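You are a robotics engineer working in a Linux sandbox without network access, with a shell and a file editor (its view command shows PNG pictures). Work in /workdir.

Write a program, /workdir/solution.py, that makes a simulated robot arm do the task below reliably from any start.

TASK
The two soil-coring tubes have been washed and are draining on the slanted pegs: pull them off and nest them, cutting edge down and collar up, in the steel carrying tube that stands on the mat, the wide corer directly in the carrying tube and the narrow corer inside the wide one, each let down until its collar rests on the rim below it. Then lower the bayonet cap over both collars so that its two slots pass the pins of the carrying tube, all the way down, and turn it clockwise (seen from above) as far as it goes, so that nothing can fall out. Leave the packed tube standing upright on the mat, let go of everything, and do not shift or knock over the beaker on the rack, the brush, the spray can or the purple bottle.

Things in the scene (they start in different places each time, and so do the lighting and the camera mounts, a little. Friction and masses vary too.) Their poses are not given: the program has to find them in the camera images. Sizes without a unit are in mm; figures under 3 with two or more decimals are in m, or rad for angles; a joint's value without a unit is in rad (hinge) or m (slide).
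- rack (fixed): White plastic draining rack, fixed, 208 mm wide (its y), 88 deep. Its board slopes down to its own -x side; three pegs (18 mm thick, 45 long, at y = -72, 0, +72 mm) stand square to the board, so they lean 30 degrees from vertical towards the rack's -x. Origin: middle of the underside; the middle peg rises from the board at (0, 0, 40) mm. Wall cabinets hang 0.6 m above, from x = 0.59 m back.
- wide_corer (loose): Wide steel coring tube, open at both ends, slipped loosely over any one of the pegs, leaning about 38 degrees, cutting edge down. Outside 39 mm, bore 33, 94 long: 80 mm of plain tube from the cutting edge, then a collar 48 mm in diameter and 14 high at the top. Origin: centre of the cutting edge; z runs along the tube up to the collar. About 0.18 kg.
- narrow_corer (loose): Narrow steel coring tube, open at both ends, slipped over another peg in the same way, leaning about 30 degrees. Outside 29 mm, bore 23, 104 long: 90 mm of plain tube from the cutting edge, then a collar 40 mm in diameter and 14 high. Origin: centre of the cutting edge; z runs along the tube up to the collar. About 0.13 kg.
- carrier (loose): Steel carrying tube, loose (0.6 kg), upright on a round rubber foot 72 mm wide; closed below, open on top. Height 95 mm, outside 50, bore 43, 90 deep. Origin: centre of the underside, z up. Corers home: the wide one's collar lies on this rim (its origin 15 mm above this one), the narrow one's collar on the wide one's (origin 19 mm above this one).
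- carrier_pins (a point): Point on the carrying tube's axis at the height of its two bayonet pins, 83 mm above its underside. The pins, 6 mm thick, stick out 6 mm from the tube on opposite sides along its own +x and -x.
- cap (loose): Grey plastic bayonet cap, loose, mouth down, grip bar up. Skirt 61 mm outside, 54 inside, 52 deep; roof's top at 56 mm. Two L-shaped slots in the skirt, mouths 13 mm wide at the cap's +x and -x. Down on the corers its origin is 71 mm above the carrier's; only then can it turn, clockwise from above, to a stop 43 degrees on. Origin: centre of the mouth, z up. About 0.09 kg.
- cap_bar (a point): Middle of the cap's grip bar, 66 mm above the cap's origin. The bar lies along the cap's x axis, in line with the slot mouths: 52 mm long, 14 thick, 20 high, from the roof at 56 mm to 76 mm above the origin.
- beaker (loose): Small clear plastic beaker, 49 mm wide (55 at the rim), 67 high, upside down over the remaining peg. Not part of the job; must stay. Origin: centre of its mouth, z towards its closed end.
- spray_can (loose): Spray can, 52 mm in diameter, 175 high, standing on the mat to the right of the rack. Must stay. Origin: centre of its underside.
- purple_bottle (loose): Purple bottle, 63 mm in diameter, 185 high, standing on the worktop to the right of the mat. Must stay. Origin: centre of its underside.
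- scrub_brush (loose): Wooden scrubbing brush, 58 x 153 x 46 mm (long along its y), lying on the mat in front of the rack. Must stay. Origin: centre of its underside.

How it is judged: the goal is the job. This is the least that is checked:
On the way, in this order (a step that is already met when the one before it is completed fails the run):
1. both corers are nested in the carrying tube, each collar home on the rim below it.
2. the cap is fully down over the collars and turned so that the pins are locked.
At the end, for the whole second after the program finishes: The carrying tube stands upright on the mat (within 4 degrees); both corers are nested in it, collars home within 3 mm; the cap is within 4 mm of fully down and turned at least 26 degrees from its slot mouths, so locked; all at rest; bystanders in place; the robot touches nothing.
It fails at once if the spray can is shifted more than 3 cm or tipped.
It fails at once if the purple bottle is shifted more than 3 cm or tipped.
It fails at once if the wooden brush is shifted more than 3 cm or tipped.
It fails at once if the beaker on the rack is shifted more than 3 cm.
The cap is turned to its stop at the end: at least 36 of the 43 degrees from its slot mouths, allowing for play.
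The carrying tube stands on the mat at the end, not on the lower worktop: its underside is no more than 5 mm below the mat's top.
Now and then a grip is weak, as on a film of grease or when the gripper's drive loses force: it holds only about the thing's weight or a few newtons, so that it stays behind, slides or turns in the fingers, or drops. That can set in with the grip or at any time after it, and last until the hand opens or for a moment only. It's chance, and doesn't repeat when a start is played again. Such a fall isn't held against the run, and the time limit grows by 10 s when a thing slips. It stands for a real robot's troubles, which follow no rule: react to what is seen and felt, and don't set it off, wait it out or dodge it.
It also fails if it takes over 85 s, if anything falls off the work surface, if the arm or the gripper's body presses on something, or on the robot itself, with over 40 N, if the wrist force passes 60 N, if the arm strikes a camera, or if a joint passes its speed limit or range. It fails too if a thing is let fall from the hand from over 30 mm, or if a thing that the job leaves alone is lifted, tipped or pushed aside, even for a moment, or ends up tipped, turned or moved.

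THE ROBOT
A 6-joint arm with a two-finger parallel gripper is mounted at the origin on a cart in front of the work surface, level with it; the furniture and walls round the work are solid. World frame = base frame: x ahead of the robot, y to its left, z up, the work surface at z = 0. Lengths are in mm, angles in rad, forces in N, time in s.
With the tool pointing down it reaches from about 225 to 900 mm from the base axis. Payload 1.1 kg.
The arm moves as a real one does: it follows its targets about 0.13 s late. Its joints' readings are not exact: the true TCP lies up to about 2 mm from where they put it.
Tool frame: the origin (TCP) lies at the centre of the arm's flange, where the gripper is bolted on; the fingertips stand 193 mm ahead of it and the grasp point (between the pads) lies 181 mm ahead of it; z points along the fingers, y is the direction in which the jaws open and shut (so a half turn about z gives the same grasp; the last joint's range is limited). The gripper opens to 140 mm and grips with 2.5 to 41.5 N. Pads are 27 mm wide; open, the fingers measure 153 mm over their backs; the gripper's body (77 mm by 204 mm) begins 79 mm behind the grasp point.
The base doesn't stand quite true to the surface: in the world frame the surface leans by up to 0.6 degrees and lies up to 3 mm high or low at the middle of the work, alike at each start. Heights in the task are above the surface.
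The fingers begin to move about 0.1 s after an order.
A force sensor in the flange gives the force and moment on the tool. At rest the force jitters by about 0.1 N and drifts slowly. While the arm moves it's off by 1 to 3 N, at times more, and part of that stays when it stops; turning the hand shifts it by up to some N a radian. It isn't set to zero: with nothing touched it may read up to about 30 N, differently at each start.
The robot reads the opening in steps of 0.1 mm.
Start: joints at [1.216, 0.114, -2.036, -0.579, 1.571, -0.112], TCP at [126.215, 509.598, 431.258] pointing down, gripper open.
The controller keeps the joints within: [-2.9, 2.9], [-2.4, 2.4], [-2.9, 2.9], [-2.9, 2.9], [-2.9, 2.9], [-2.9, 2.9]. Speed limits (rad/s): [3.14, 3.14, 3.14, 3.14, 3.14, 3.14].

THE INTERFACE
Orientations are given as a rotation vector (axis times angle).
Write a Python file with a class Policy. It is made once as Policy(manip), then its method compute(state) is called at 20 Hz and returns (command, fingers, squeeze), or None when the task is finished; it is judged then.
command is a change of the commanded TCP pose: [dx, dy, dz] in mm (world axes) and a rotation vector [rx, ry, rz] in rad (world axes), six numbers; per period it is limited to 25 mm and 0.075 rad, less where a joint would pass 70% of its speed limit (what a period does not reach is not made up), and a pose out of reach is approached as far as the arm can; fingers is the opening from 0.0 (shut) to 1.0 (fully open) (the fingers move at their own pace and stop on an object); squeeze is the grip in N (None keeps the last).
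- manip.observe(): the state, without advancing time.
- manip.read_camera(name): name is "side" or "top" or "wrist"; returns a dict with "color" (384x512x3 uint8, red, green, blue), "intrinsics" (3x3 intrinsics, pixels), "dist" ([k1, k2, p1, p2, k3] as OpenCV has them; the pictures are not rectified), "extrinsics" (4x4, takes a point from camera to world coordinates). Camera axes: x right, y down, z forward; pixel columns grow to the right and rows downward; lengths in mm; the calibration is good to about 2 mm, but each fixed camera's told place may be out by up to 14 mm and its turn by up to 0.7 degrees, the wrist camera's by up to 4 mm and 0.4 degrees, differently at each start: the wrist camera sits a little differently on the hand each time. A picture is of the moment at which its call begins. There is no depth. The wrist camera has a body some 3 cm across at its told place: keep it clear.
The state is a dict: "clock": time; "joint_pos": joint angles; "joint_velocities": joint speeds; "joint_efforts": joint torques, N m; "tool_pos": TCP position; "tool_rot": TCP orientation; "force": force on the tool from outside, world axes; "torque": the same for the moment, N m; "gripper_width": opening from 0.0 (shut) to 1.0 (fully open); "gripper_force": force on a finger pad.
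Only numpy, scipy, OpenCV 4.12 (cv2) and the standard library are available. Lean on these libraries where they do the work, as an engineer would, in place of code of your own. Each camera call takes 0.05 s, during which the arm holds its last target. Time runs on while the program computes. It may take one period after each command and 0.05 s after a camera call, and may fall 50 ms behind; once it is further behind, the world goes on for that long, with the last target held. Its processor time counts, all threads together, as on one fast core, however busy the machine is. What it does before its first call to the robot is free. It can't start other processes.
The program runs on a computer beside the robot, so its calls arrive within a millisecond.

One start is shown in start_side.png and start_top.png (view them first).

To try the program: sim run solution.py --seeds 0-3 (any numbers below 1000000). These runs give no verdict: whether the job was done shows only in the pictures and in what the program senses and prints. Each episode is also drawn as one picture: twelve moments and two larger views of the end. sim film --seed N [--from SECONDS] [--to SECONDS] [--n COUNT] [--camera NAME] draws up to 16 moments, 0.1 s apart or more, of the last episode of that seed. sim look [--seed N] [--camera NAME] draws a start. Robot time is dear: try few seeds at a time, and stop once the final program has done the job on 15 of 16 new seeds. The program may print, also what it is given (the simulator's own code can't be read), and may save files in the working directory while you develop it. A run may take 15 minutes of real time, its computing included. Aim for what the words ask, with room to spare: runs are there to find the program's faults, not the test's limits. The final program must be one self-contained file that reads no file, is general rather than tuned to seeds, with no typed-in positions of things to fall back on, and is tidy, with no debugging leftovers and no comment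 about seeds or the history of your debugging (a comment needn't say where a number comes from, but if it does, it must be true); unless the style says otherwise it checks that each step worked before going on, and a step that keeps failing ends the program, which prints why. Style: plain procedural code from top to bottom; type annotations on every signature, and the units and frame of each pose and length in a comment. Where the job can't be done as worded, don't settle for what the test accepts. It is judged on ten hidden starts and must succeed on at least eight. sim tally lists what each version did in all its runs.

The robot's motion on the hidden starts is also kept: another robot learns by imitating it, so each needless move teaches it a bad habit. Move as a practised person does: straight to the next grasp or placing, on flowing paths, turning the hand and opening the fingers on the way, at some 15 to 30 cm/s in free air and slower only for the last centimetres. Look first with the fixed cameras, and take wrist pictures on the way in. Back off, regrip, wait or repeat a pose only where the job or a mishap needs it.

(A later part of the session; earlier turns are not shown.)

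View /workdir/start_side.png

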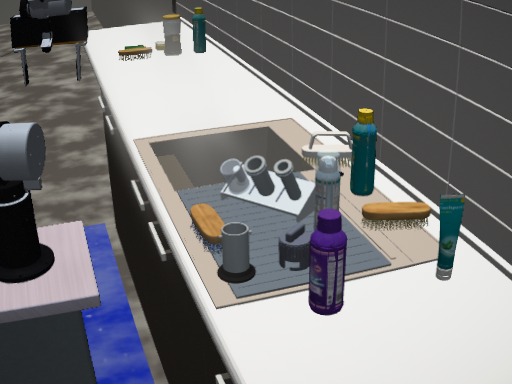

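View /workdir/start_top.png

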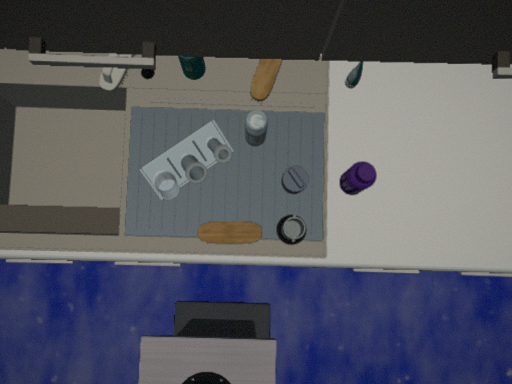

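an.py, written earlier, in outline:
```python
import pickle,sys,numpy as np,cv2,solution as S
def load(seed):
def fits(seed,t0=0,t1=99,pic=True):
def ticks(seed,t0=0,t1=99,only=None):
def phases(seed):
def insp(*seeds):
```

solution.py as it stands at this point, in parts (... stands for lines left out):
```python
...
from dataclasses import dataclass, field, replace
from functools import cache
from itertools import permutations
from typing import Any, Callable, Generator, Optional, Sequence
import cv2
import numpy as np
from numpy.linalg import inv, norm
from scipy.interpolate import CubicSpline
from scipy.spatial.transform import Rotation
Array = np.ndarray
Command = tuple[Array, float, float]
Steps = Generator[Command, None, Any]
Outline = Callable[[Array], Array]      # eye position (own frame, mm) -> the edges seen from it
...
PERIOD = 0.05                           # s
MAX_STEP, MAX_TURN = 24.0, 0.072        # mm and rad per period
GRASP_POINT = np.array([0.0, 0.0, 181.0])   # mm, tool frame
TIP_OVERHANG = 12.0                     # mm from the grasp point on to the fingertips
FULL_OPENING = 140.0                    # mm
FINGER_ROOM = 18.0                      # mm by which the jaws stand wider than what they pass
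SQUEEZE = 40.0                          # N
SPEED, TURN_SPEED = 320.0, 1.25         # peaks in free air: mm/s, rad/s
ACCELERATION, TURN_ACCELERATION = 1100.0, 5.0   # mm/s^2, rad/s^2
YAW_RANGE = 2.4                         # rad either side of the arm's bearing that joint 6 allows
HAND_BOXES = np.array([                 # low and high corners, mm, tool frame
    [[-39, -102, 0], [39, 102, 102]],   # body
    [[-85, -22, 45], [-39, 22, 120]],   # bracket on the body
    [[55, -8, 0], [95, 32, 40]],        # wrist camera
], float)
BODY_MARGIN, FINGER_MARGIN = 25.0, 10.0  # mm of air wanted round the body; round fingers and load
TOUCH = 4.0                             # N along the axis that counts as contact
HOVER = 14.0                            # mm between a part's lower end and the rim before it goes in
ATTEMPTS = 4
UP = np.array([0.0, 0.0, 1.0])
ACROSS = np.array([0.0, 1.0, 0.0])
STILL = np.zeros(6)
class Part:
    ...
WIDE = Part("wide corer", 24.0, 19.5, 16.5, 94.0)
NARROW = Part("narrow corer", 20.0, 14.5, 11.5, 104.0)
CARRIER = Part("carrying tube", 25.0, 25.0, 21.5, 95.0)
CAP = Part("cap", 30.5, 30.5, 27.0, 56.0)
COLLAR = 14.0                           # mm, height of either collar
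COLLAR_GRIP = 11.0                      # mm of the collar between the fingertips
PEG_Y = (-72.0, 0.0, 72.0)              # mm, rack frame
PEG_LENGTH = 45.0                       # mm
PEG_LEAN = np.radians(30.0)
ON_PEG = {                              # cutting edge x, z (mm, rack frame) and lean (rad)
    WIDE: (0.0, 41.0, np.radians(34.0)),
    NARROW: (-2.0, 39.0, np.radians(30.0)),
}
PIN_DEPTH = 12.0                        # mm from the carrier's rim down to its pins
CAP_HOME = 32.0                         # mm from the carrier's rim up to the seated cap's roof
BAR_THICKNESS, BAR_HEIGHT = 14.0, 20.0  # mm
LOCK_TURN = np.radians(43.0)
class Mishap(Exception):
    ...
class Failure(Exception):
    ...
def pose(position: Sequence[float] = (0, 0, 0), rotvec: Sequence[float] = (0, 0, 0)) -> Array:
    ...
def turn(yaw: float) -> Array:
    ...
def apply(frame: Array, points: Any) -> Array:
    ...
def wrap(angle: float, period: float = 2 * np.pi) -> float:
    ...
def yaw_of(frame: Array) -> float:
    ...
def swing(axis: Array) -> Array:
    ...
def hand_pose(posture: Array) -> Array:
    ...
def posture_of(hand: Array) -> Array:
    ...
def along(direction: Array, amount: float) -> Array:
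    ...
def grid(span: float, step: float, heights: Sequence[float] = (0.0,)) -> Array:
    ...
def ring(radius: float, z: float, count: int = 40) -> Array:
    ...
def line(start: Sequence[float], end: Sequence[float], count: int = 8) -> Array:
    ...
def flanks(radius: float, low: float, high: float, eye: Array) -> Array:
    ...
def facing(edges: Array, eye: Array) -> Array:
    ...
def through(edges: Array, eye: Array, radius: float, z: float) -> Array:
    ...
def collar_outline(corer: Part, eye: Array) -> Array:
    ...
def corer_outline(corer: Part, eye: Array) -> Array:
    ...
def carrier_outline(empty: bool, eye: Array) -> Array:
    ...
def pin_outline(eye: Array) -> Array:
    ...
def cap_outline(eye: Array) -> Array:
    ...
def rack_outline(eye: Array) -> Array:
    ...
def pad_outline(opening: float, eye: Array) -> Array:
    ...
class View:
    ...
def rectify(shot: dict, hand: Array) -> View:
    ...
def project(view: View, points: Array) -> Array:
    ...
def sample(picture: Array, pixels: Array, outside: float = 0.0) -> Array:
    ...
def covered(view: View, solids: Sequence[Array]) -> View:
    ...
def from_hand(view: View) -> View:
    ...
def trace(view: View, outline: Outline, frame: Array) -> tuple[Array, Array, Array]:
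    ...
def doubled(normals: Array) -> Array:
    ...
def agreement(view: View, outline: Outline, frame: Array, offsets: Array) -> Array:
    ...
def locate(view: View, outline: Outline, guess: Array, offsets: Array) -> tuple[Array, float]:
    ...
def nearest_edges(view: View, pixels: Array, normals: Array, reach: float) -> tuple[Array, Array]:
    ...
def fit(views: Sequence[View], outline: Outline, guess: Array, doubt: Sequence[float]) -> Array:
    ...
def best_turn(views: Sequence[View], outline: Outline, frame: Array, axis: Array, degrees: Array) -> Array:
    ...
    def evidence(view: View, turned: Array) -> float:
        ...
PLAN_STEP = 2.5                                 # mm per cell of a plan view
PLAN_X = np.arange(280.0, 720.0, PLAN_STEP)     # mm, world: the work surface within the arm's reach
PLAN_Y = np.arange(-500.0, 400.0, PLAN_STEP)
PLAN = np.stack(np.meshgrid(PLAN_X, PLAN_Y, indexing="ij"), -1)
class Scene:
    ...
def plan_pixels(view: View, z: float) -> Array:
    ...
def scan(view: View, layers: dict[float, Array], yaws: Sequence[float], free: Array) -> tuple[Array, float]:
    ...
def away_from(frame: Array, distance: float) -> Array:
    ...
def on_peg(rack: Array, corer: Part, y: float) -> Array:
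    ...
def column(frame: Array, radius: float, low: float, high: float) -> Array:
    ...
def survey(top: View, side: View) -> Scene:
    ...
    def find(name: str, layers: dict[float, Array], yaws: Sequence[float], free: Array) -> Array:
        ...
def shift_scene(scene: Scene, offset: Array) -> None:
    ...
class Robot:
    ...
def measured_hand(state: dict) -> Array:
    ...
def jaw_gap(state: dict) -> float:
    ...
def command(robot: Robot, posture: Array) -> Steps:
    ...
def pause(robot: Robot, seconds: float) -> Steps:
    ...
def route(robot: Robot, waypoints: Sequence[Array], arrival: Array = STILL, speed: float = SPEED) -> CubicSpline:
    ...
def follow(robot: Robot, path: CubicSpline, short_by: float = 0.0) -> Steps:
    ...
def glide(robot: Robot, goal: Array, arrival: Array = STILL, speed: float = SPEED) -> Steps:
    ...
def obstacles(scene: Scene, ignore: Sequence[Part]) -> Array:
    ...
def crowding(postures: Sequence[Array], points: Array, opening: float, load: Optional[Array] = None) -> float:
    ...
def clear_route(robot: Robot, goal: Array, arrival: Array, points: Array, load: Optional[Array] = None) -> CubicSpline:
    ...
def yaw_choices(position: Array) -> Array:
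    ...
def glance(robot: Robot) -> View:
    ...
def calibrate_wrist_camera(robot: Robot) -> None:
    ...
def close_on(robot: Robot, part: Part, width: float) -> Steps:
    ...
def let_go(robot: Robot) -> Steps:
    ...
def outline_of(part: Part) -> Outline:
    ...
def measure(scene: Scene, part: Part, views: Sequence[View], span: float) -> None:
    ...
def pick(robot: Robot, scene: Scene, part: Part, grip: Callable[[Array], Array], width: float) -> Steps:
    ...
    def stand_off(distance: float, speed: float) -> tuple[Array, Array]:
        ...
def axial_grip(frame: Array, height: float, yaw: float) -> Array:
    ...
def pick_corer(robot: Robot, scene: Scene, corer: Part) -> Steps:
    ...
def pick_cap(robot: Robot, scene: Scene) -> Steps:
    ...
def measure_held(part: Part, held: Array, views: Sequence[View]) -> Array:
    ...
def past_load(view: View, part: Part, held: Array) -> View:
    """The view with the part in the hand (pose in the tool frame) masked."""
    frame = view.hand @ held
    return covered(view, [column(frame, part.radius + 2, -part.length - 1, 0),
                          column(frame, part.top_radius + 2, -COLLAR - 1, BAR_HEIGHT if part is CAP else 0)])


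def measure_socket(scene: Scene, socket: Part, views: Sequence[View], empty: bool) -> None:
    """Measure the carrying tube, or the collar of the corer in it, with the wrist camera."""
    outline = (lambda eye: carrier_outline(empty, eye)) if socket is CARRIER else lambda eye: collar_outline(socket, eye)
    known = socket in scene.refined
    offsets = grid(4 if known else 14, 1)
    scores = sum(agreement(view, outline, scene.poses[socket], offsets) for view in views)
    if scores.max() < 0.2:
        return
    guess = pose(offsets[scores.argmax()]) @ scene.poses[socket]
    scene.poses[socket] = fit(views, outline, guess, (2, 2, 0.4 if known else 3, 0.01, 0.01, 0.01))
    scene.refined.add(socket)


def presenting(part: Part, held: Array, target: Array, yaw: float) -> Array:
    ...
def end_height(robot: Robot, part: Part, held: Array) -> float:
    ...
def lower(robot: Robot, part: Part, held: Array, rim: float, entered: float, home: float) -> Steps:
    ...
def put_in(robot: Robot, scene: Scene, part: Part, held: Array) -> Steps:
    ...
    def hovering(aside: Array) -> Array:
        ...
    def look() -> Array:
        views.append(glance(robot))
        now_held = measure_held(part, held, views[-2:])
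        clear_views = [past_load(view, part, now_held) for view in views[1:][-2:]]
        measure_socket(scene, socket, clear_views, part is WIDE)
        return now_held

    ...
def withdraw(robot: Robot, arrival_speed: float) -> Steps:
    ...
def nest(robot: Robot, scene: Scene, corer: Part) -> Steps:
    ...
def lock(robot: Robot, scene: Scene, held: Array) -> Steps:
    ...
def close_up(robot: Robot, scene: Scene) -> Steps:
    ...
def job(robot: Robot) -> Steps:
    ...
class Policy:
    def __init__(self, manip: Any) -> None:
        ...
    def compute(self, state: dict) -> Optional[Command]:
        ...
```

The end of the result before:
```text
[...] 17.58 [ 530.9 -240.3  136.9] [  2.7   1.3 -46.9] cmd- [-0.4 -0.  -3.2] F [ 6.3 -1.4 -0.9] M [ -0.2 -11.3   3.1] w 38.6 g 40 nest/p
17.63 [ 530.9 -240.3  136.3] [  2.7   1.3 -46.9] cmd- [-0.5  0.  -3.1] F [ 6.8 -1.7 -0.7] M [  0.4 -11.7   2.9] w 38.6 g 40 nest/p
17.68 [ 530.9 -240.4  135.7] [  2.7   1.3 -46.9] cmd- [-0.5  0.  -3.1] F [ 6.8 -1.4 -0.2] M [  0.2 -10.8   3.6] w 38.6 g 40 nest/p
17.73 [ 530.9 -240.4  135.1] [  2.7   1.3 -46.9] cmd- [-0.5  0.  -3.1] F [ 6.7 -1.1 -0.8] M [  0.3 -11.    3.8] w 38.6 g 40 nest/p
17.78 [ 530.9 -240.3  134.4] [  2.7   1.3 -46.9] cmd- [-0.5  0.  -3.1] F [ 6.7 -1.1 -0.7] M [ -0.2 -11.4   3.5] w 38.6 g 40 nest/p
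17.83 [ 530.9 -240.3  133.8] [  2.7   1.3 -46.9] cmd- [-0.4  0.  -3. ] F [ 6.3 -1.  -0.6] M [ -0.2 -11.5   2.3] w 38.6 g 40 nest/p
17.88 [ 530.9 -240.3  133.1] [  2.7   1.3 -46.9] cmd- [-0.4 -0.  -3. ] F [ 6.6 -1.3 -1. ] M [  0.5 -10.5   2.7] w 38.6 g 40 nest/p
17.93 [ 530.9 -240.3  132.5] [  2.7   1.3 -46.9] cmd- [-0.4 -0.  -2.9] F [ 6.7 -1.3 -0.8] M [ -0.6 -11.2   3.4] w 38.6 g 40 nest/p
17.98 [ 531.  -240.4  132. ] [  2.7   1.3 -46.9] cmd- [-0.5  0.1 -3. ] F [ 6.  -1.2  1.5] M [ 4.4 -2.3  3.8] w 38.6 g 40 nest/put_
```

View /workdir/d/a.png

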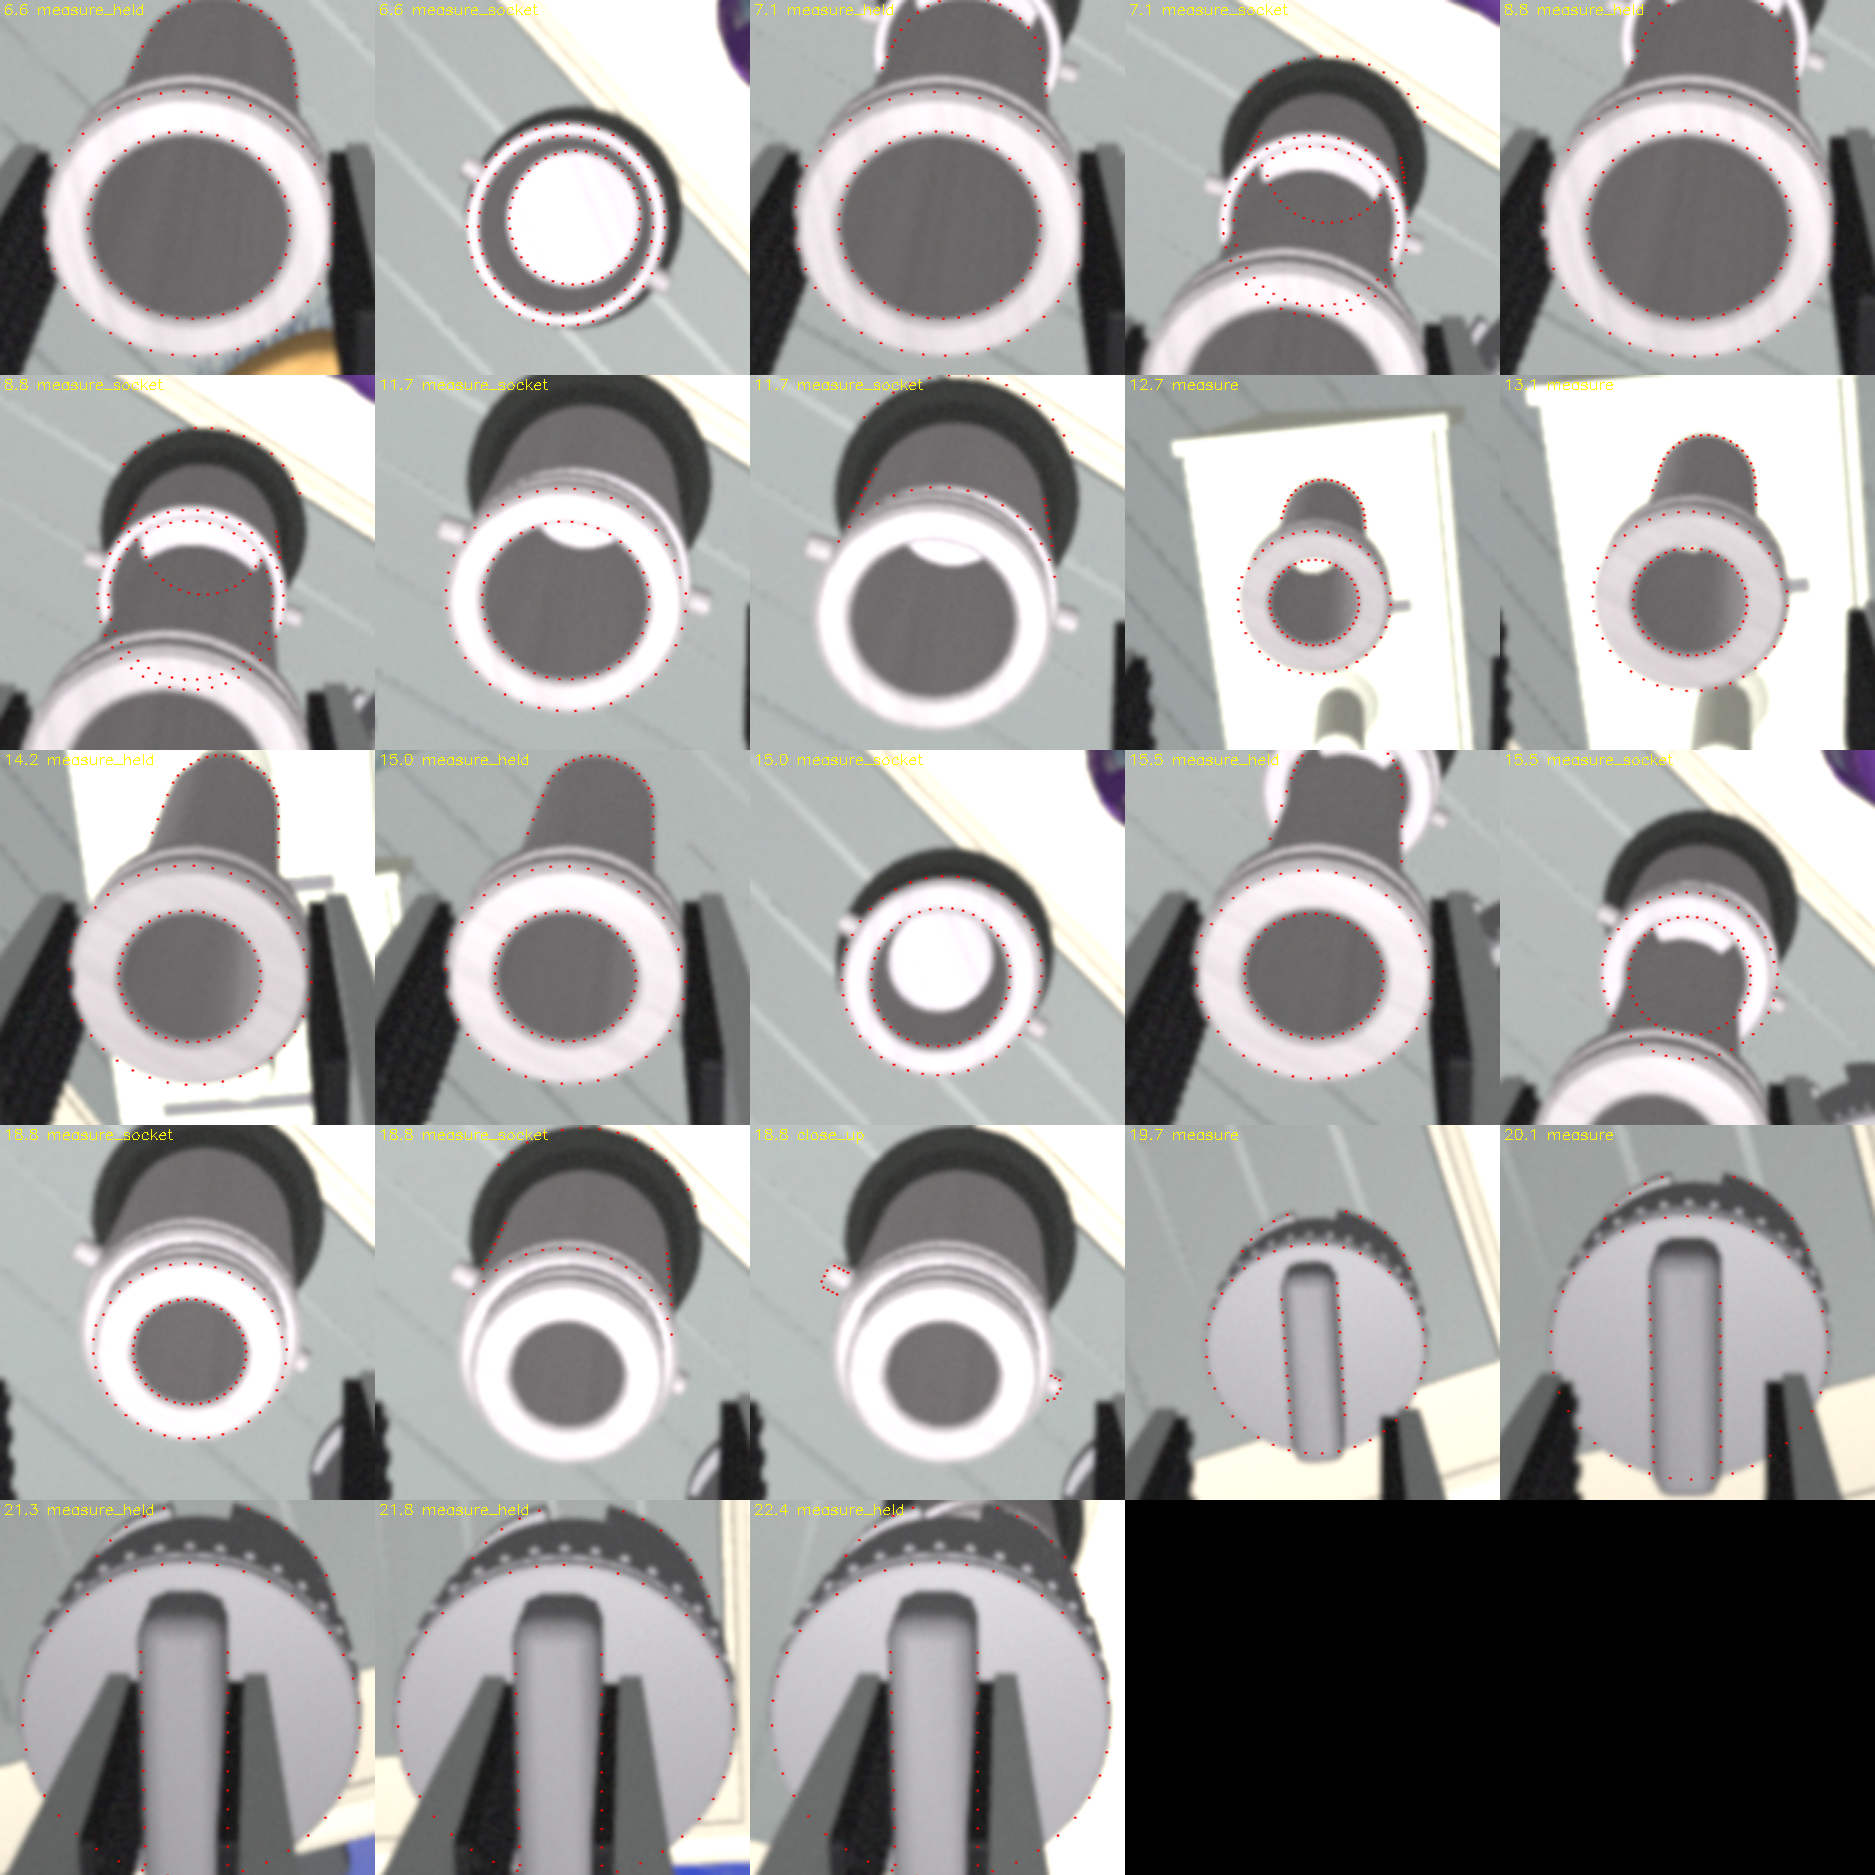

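```bash
cd /workdir; cat > res.py <<'E'
from an import *
import collections
np.set_printoptions(precision=2)
out=collections.defaultdict(list);ims=[]
for seed in range(6):
    L=load(seed);shots={l[1]:l for l in L if l[0]=='shot'}
    for l in L:
        if l[0]!='fit' or not l[1].startswith('measure'):continue
        _,who,t,g,r,vs=l;i,eye,e=vs[-1]
        if len(e)==0: continue
        v=S.rectify(shots[i][2],shots[i][3]);v.eye=eye
        rad=np.hypot(e[:,0],e[:,1])
        kind='cap' if np.isclose(rad,30.2).any() else 'carrier' if np.isclose(rad,36).any() or np.isclose(rad,24.5).any() else 'wide' if np.isclose(rad,16.65).any() else 'narrow'
        if who=='measure_socket' and len(vs)==2: continue
        P,px,n=S.trace(v,lambda _:e,r);d,w=S.nearest_edges(v,px,n,2.5)
        outw=P*[1,1,0]/np.maximum(rad,1)[:,None]
        gain=((S.project(v,S.apply(r,P+outw))-px)*n).sum(1)
        eyeo=S.apply(S.inv(r),eye[:3,3]);c=(outw[:,:2]@eyeo[:2])/np.linalg.norm(eyeo[:2])
        for k in range(len(P)):
            if w[k]>.5 and abs(gain[k])>.5:
                isring=abs(e[k,5])<.1 and abs(e[k,:2]@e[k,3:5])<.1
                out[kind,who,(round(rad[k],2),round(P[k,2],1)) if isring else ('flank' if abs(e[k,5])>.9 else 'bar',round(P[k,2]) if abs(e[k,5])<.9 else 0),'near' if c[k]>.5 else 'far' if c[k]<-.5 else 'side'].append(d[k]/gain[k])
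        if kind=='cap' and who=='measure' and len(vs)==2:
            c0=(S.project(v,r[:3,3])-[75,85]).astype(int)
            im=cv2.resize(np.clip(v.image[c0[1]:c0[1]+150,c0[0]:c0[0]+150,::-1]*1.5,0,255).astype(np.uint8),None,fx=4,fy=4,interpolation=cv2.INTER_CUBIC)
            for u in px: cv2.circle(im,tuple(np.round(((u-c0+.5)*4-.5)*16).astype(int).tolist()),14,(0,0,255),-1,cv2.LINE_AA,4)
            ims.append(im)
for k in sorted(out,key=str):
    if len(out[k])>15: print(*[str(x).replace('np.float64','') for x in k],len(out[k]),np.percentile(out[k],[20,50,80]))
cv2.imwrite('d/a.png',np.vstack([np.hstack(ims[:3]),np.hstack(ims[3:6])]))
E
python3 res.py
```

View /workdir/d/a.png

```text
cap measure ('bar', 0) near 38 [-1.64 -0.72 -0.03]
cap measure ('bar', 0) side 24 [-1.99 -0.88  0.04]
cap measure ('bar', 15) far 96 [0.07 0.64 0.96]
cap measure ('bar', 15) near 57 [0.44 0.67 0.97]
cap measure ('bar', 15) side 51 [0.19 0.35 0.5 ]
cap measure ((30.2), (0.0)) far 109 [-0.42 -0.14  0.09]
cap measure ((30.2), (0.0)) near 158 [-0.13  0.04  0.18]
cap measure ((30.2), (0.0)) side 151 [-0.77 -0.45 -0.07]
cap measure ((30.5), (-56.0)) near 132 [-0.33  0.05  0.31]
cap measure ((30.5), (-56.0)) side 19 [-0.16  0.08  0.3 ]
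cap measure_held ('bar', 0) far 21 [-0.31 -0.15  0.81]
cap measure_held ('bar', 0) near 50 [-1.43 -0.45 -0.14]
cap measure_held ('bar', 0) side 32 [-2.31 -0.97 -0.11]
cap measure_held ('bar', 15) far 108 [-0.05  0.1   0.68]
cap measure_held ('bar', 15) near 75 [-0.29  0.19  0.85]
cap measure_held ('bar', 15) side 64 [-0.29  0.05  0.22]
cap measure_held ((30.2), (0.0)) far 104 [-0.19 -0.02  0.25]
cap measure_held ((30.2), (0.0)) near 239 [-0.07  0.03  0.14]
cap measure_held ((30.2), (0.0)) side 231 [-0.28  0.03  0.47]
cap measure_held ((30.5), (-56.0)) near 201 [-0.17 -0.03  0.18]
cap measure_held ((30.5), (-56.0)) side 25 [-0.33 -0.    0.24]
carrier measure_socket ('flank', 0) side 229 [-0.2   0.06  0.28]
carrier measure_socket ((21.5), (-90.0)) far 77 [0.74 0.93 1.07]
carrier measure_socket ((21.5), (-90.0)) side 25 [0.15 0.22 0.59]
carrier measure_socket ((21.65), (0.0)) far 79 [-0.26 -0.15  0.02]
carrier measure_socket ((21.65), (0.0)) near 71 [-0.75 -0.3   0.28]
carrier measure_socket ((21.65), (0.0)) side 75 [-0.07  0.01  0.15]
carrier measure_socket ((24.5), (0.0)) far 75 [-0.22 -0.03  0.77]
carrier measure_socket ((24.5), (0.0)) near 256 [0.05 0.31 0.59]
carrier measure_socket ((24.5), (0.0)) side 109 [-0.19  0.12  0.89]
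carrier measure_socket ((36.0), (-95.0)) near 247 [-0.56 -0.4  -0.14]
narrow measure ('flank', 0) side 58 [-0.04  0.08  0.2 ]
narrow measure ((11.65), (0.0)) far 162 [-0.07  0.07  0.22]
narrow measure ((11.65), (0.0)) near 162 [-0.21 -0.01  0.24]
narrow measure ((11.65), (0.0)) side 156 [-0.05  0.07  0.22]
narrow measure ((14.5), (-104.0)) near 162 [-0.09 -0.01  0.08]
narrow measure ((14.5), (-104.0)) side 49 [-0.07  0.    0.08]
narrow measure ((19.3), (0.0)) near 158 [-0.23  0.09  0.25]
narrow measure ((19.3), (0.0)) side 36 [0.42 0.78 1.13]
narrow measure ((20.0), (-0.7)) far 161 [-0.76 -0.4   0.13]
narrow measure ((20.0), (-0.7)) side 120 [-0.72 -0.05  0.31]
narrow measure_held ('flank', 0) side 139 [0.04 0.12 0.23]
narrow measure_held ((11.65), (0.0)) far 240 [-0.11  0.02  0.19]
narrow measure_held ((11.65), (0.0)) near 240 [-0.56 -0.33 -0.1 ]
narrow measure_held ((11.65), (0.0)) side 240 [-0.21 -0.04  0.15]
narrow measure_held ((14.5), (-104.0)) near 216 [-0.09  0.01  0.15]
narrow measure_held ((14.5), (-104.0)) side 71 [0.04 0.16 0.3 ]
narrow measure_held ((19.3), (0.0)) near 240 [0.07 0.22 0.37]
narrow measure_held ((19.3), (0.0)) side 54 [0.17 0.61 0.91]
narrow measure_held ((20.0), (-0.7)) far 237 [-0.32 -0.08  0.2 ]
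narrow measure_held ((20.0), (-0.7)) side 179 [-0.63 -0.19  0.2 ]
narrow measure_socket ((11.65), (0.0)) far 80 [-0.14  0.    0.11]
narrow measure_socket ((11.65), (0.0)) near 80 [-0.52 -0.14 -0.  ]
narrow measure_socket ((11.65), (0.0)) side 80 [-0.29 -0.01  0.16]
narrow measure_socket ((19.3), (0.0)) near 80 [-0.42  0.22  0.3 ]
narrow measure_socket ((19.3), (0.0)) side 18 [-0.74 -0.54 -0.09]
narrow measure_socket ((20.0), (-0.7)) far 79 [-0.26 -0.01  0.31]
narrow measure_socket ((20.0), (-0.7)) side 44 [-0.75  0.04  0.38]
wide measure ('flank', 0) side 18 [0.05 0.17 0.25]
wide measure ((16.5), (-94.0)) far 130 [-0.65 -0.36 -0.08]
wide measure ((16.65), (0.0)) far 161 [-0.14  0.05  0.22]
wide measure ((16.65), (0.0)) near 160 [-0.89 -0.41  0.07]
wide measure ((16.65), (0.0)) side 158 [-0.13  0.06  0.23]
wide measure ((19.5), (-94.0)) near 136 [-0.39 -0.26 -0.08]
wide measure ((19.5), (-94.0)) side 22 [-0.13  0.01  0.21]
wide measure ((23.3), (0.0)) near 159 [0.06 0.4  0.97]
wide measure ((23.3), (0.0)) side 21 [0.37 0.84 1.13]
wide measure ((24.0), (-0.7)) far 155 [-0.63 -0.29  0.3 ]
wide measure ((24.0), (-0.7)) side 129 [-0.55 -0.02  0.28]
wide measure_held ('flank', 0) side 112 [0.16 0.27 0.37]
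wide measure_held ((16.65), (0.0)) far 266 [-0.1   0.02  0.16]
wide measure_held ((16.65), (0.0)) near 265 [-0.52 -0.38 -0.21]
wide measure_held ((16.65), (0.0)) side 268 [-0.2  -0.05  0.1 ]
wide measure_held ((19.5), (-94.0)) near 245 [-0.11 -0.02  0.13]
wide measure_held ((19.5), (-94.0)) side 56 [0.12 0.27 0.46]
wide measure_held ((23.3), (0.0)) near 261 [0.08 0.22 0.38]
wide measure_held ((23.3), (0.0)) side 48 [0.19 0.62 0.89]
wide measure_held ((24.0), (-0.7)) far 258 [-0.39 -0.08  0.25]
wide measure_held ((24.0), (-0.7)) side 210 [-0.57 -0.14  0.22]
wide measure_socket ((16.65), (0.0)) far 160 [-0.19  0.02  0.2 ]
wide measure_socket ((16.65), (0.0)) near 131 [-0.56 -0.13  0.43]
wide measure_socket ((16.65), (0.0)) side 160 [-0.25 -0.04  0.11]
wide measure_socket ((23.3), (0.0)) near 141 [-0.09  0.13  0.36]
wide measure_socket ((23.3), (0.0)) side 26 [-0.84 -0.33  0.48]
wide measure_socket ((24.0), (-0.7)) far 158 [-0.43  0.02  0.38]
wide measure_socket ((24.0), (-0.7)) side 121 [-0.91 -0.08  0.37]
```

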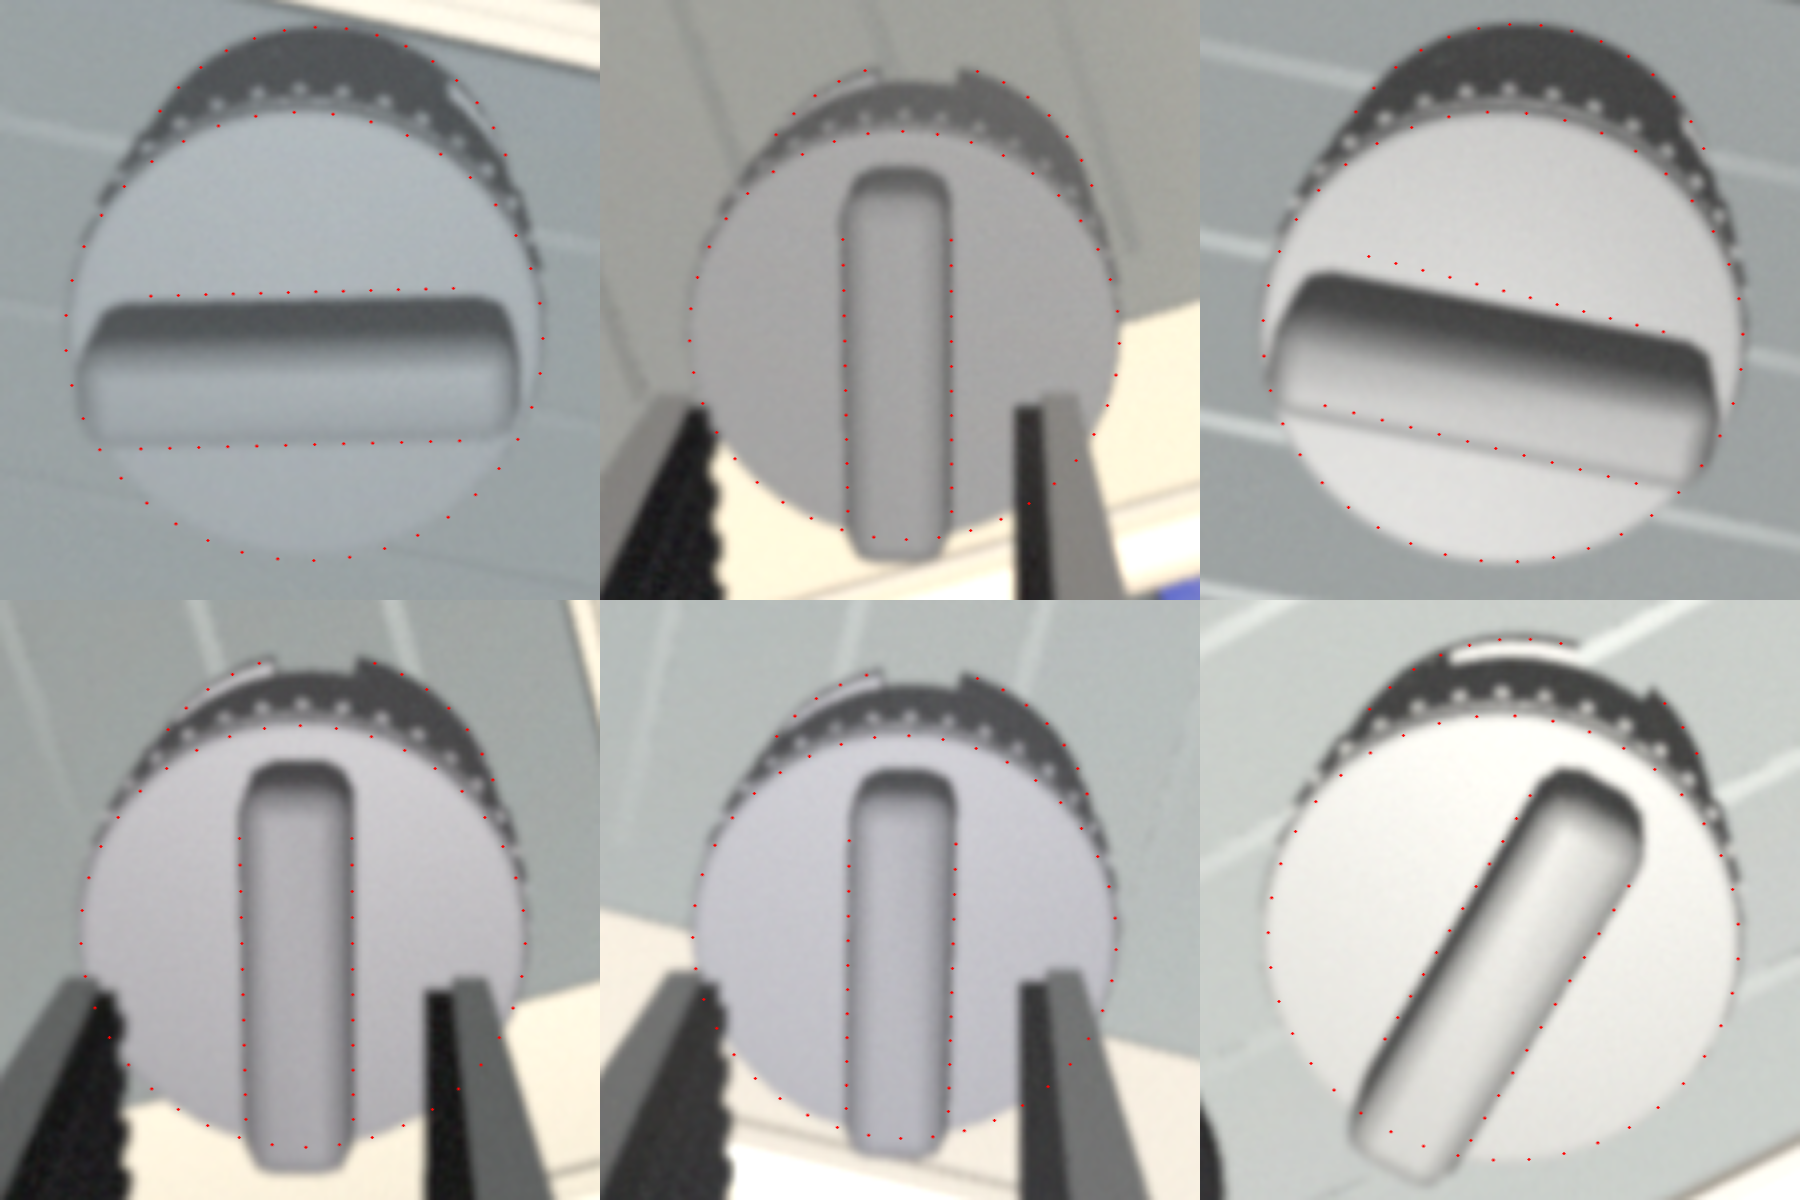

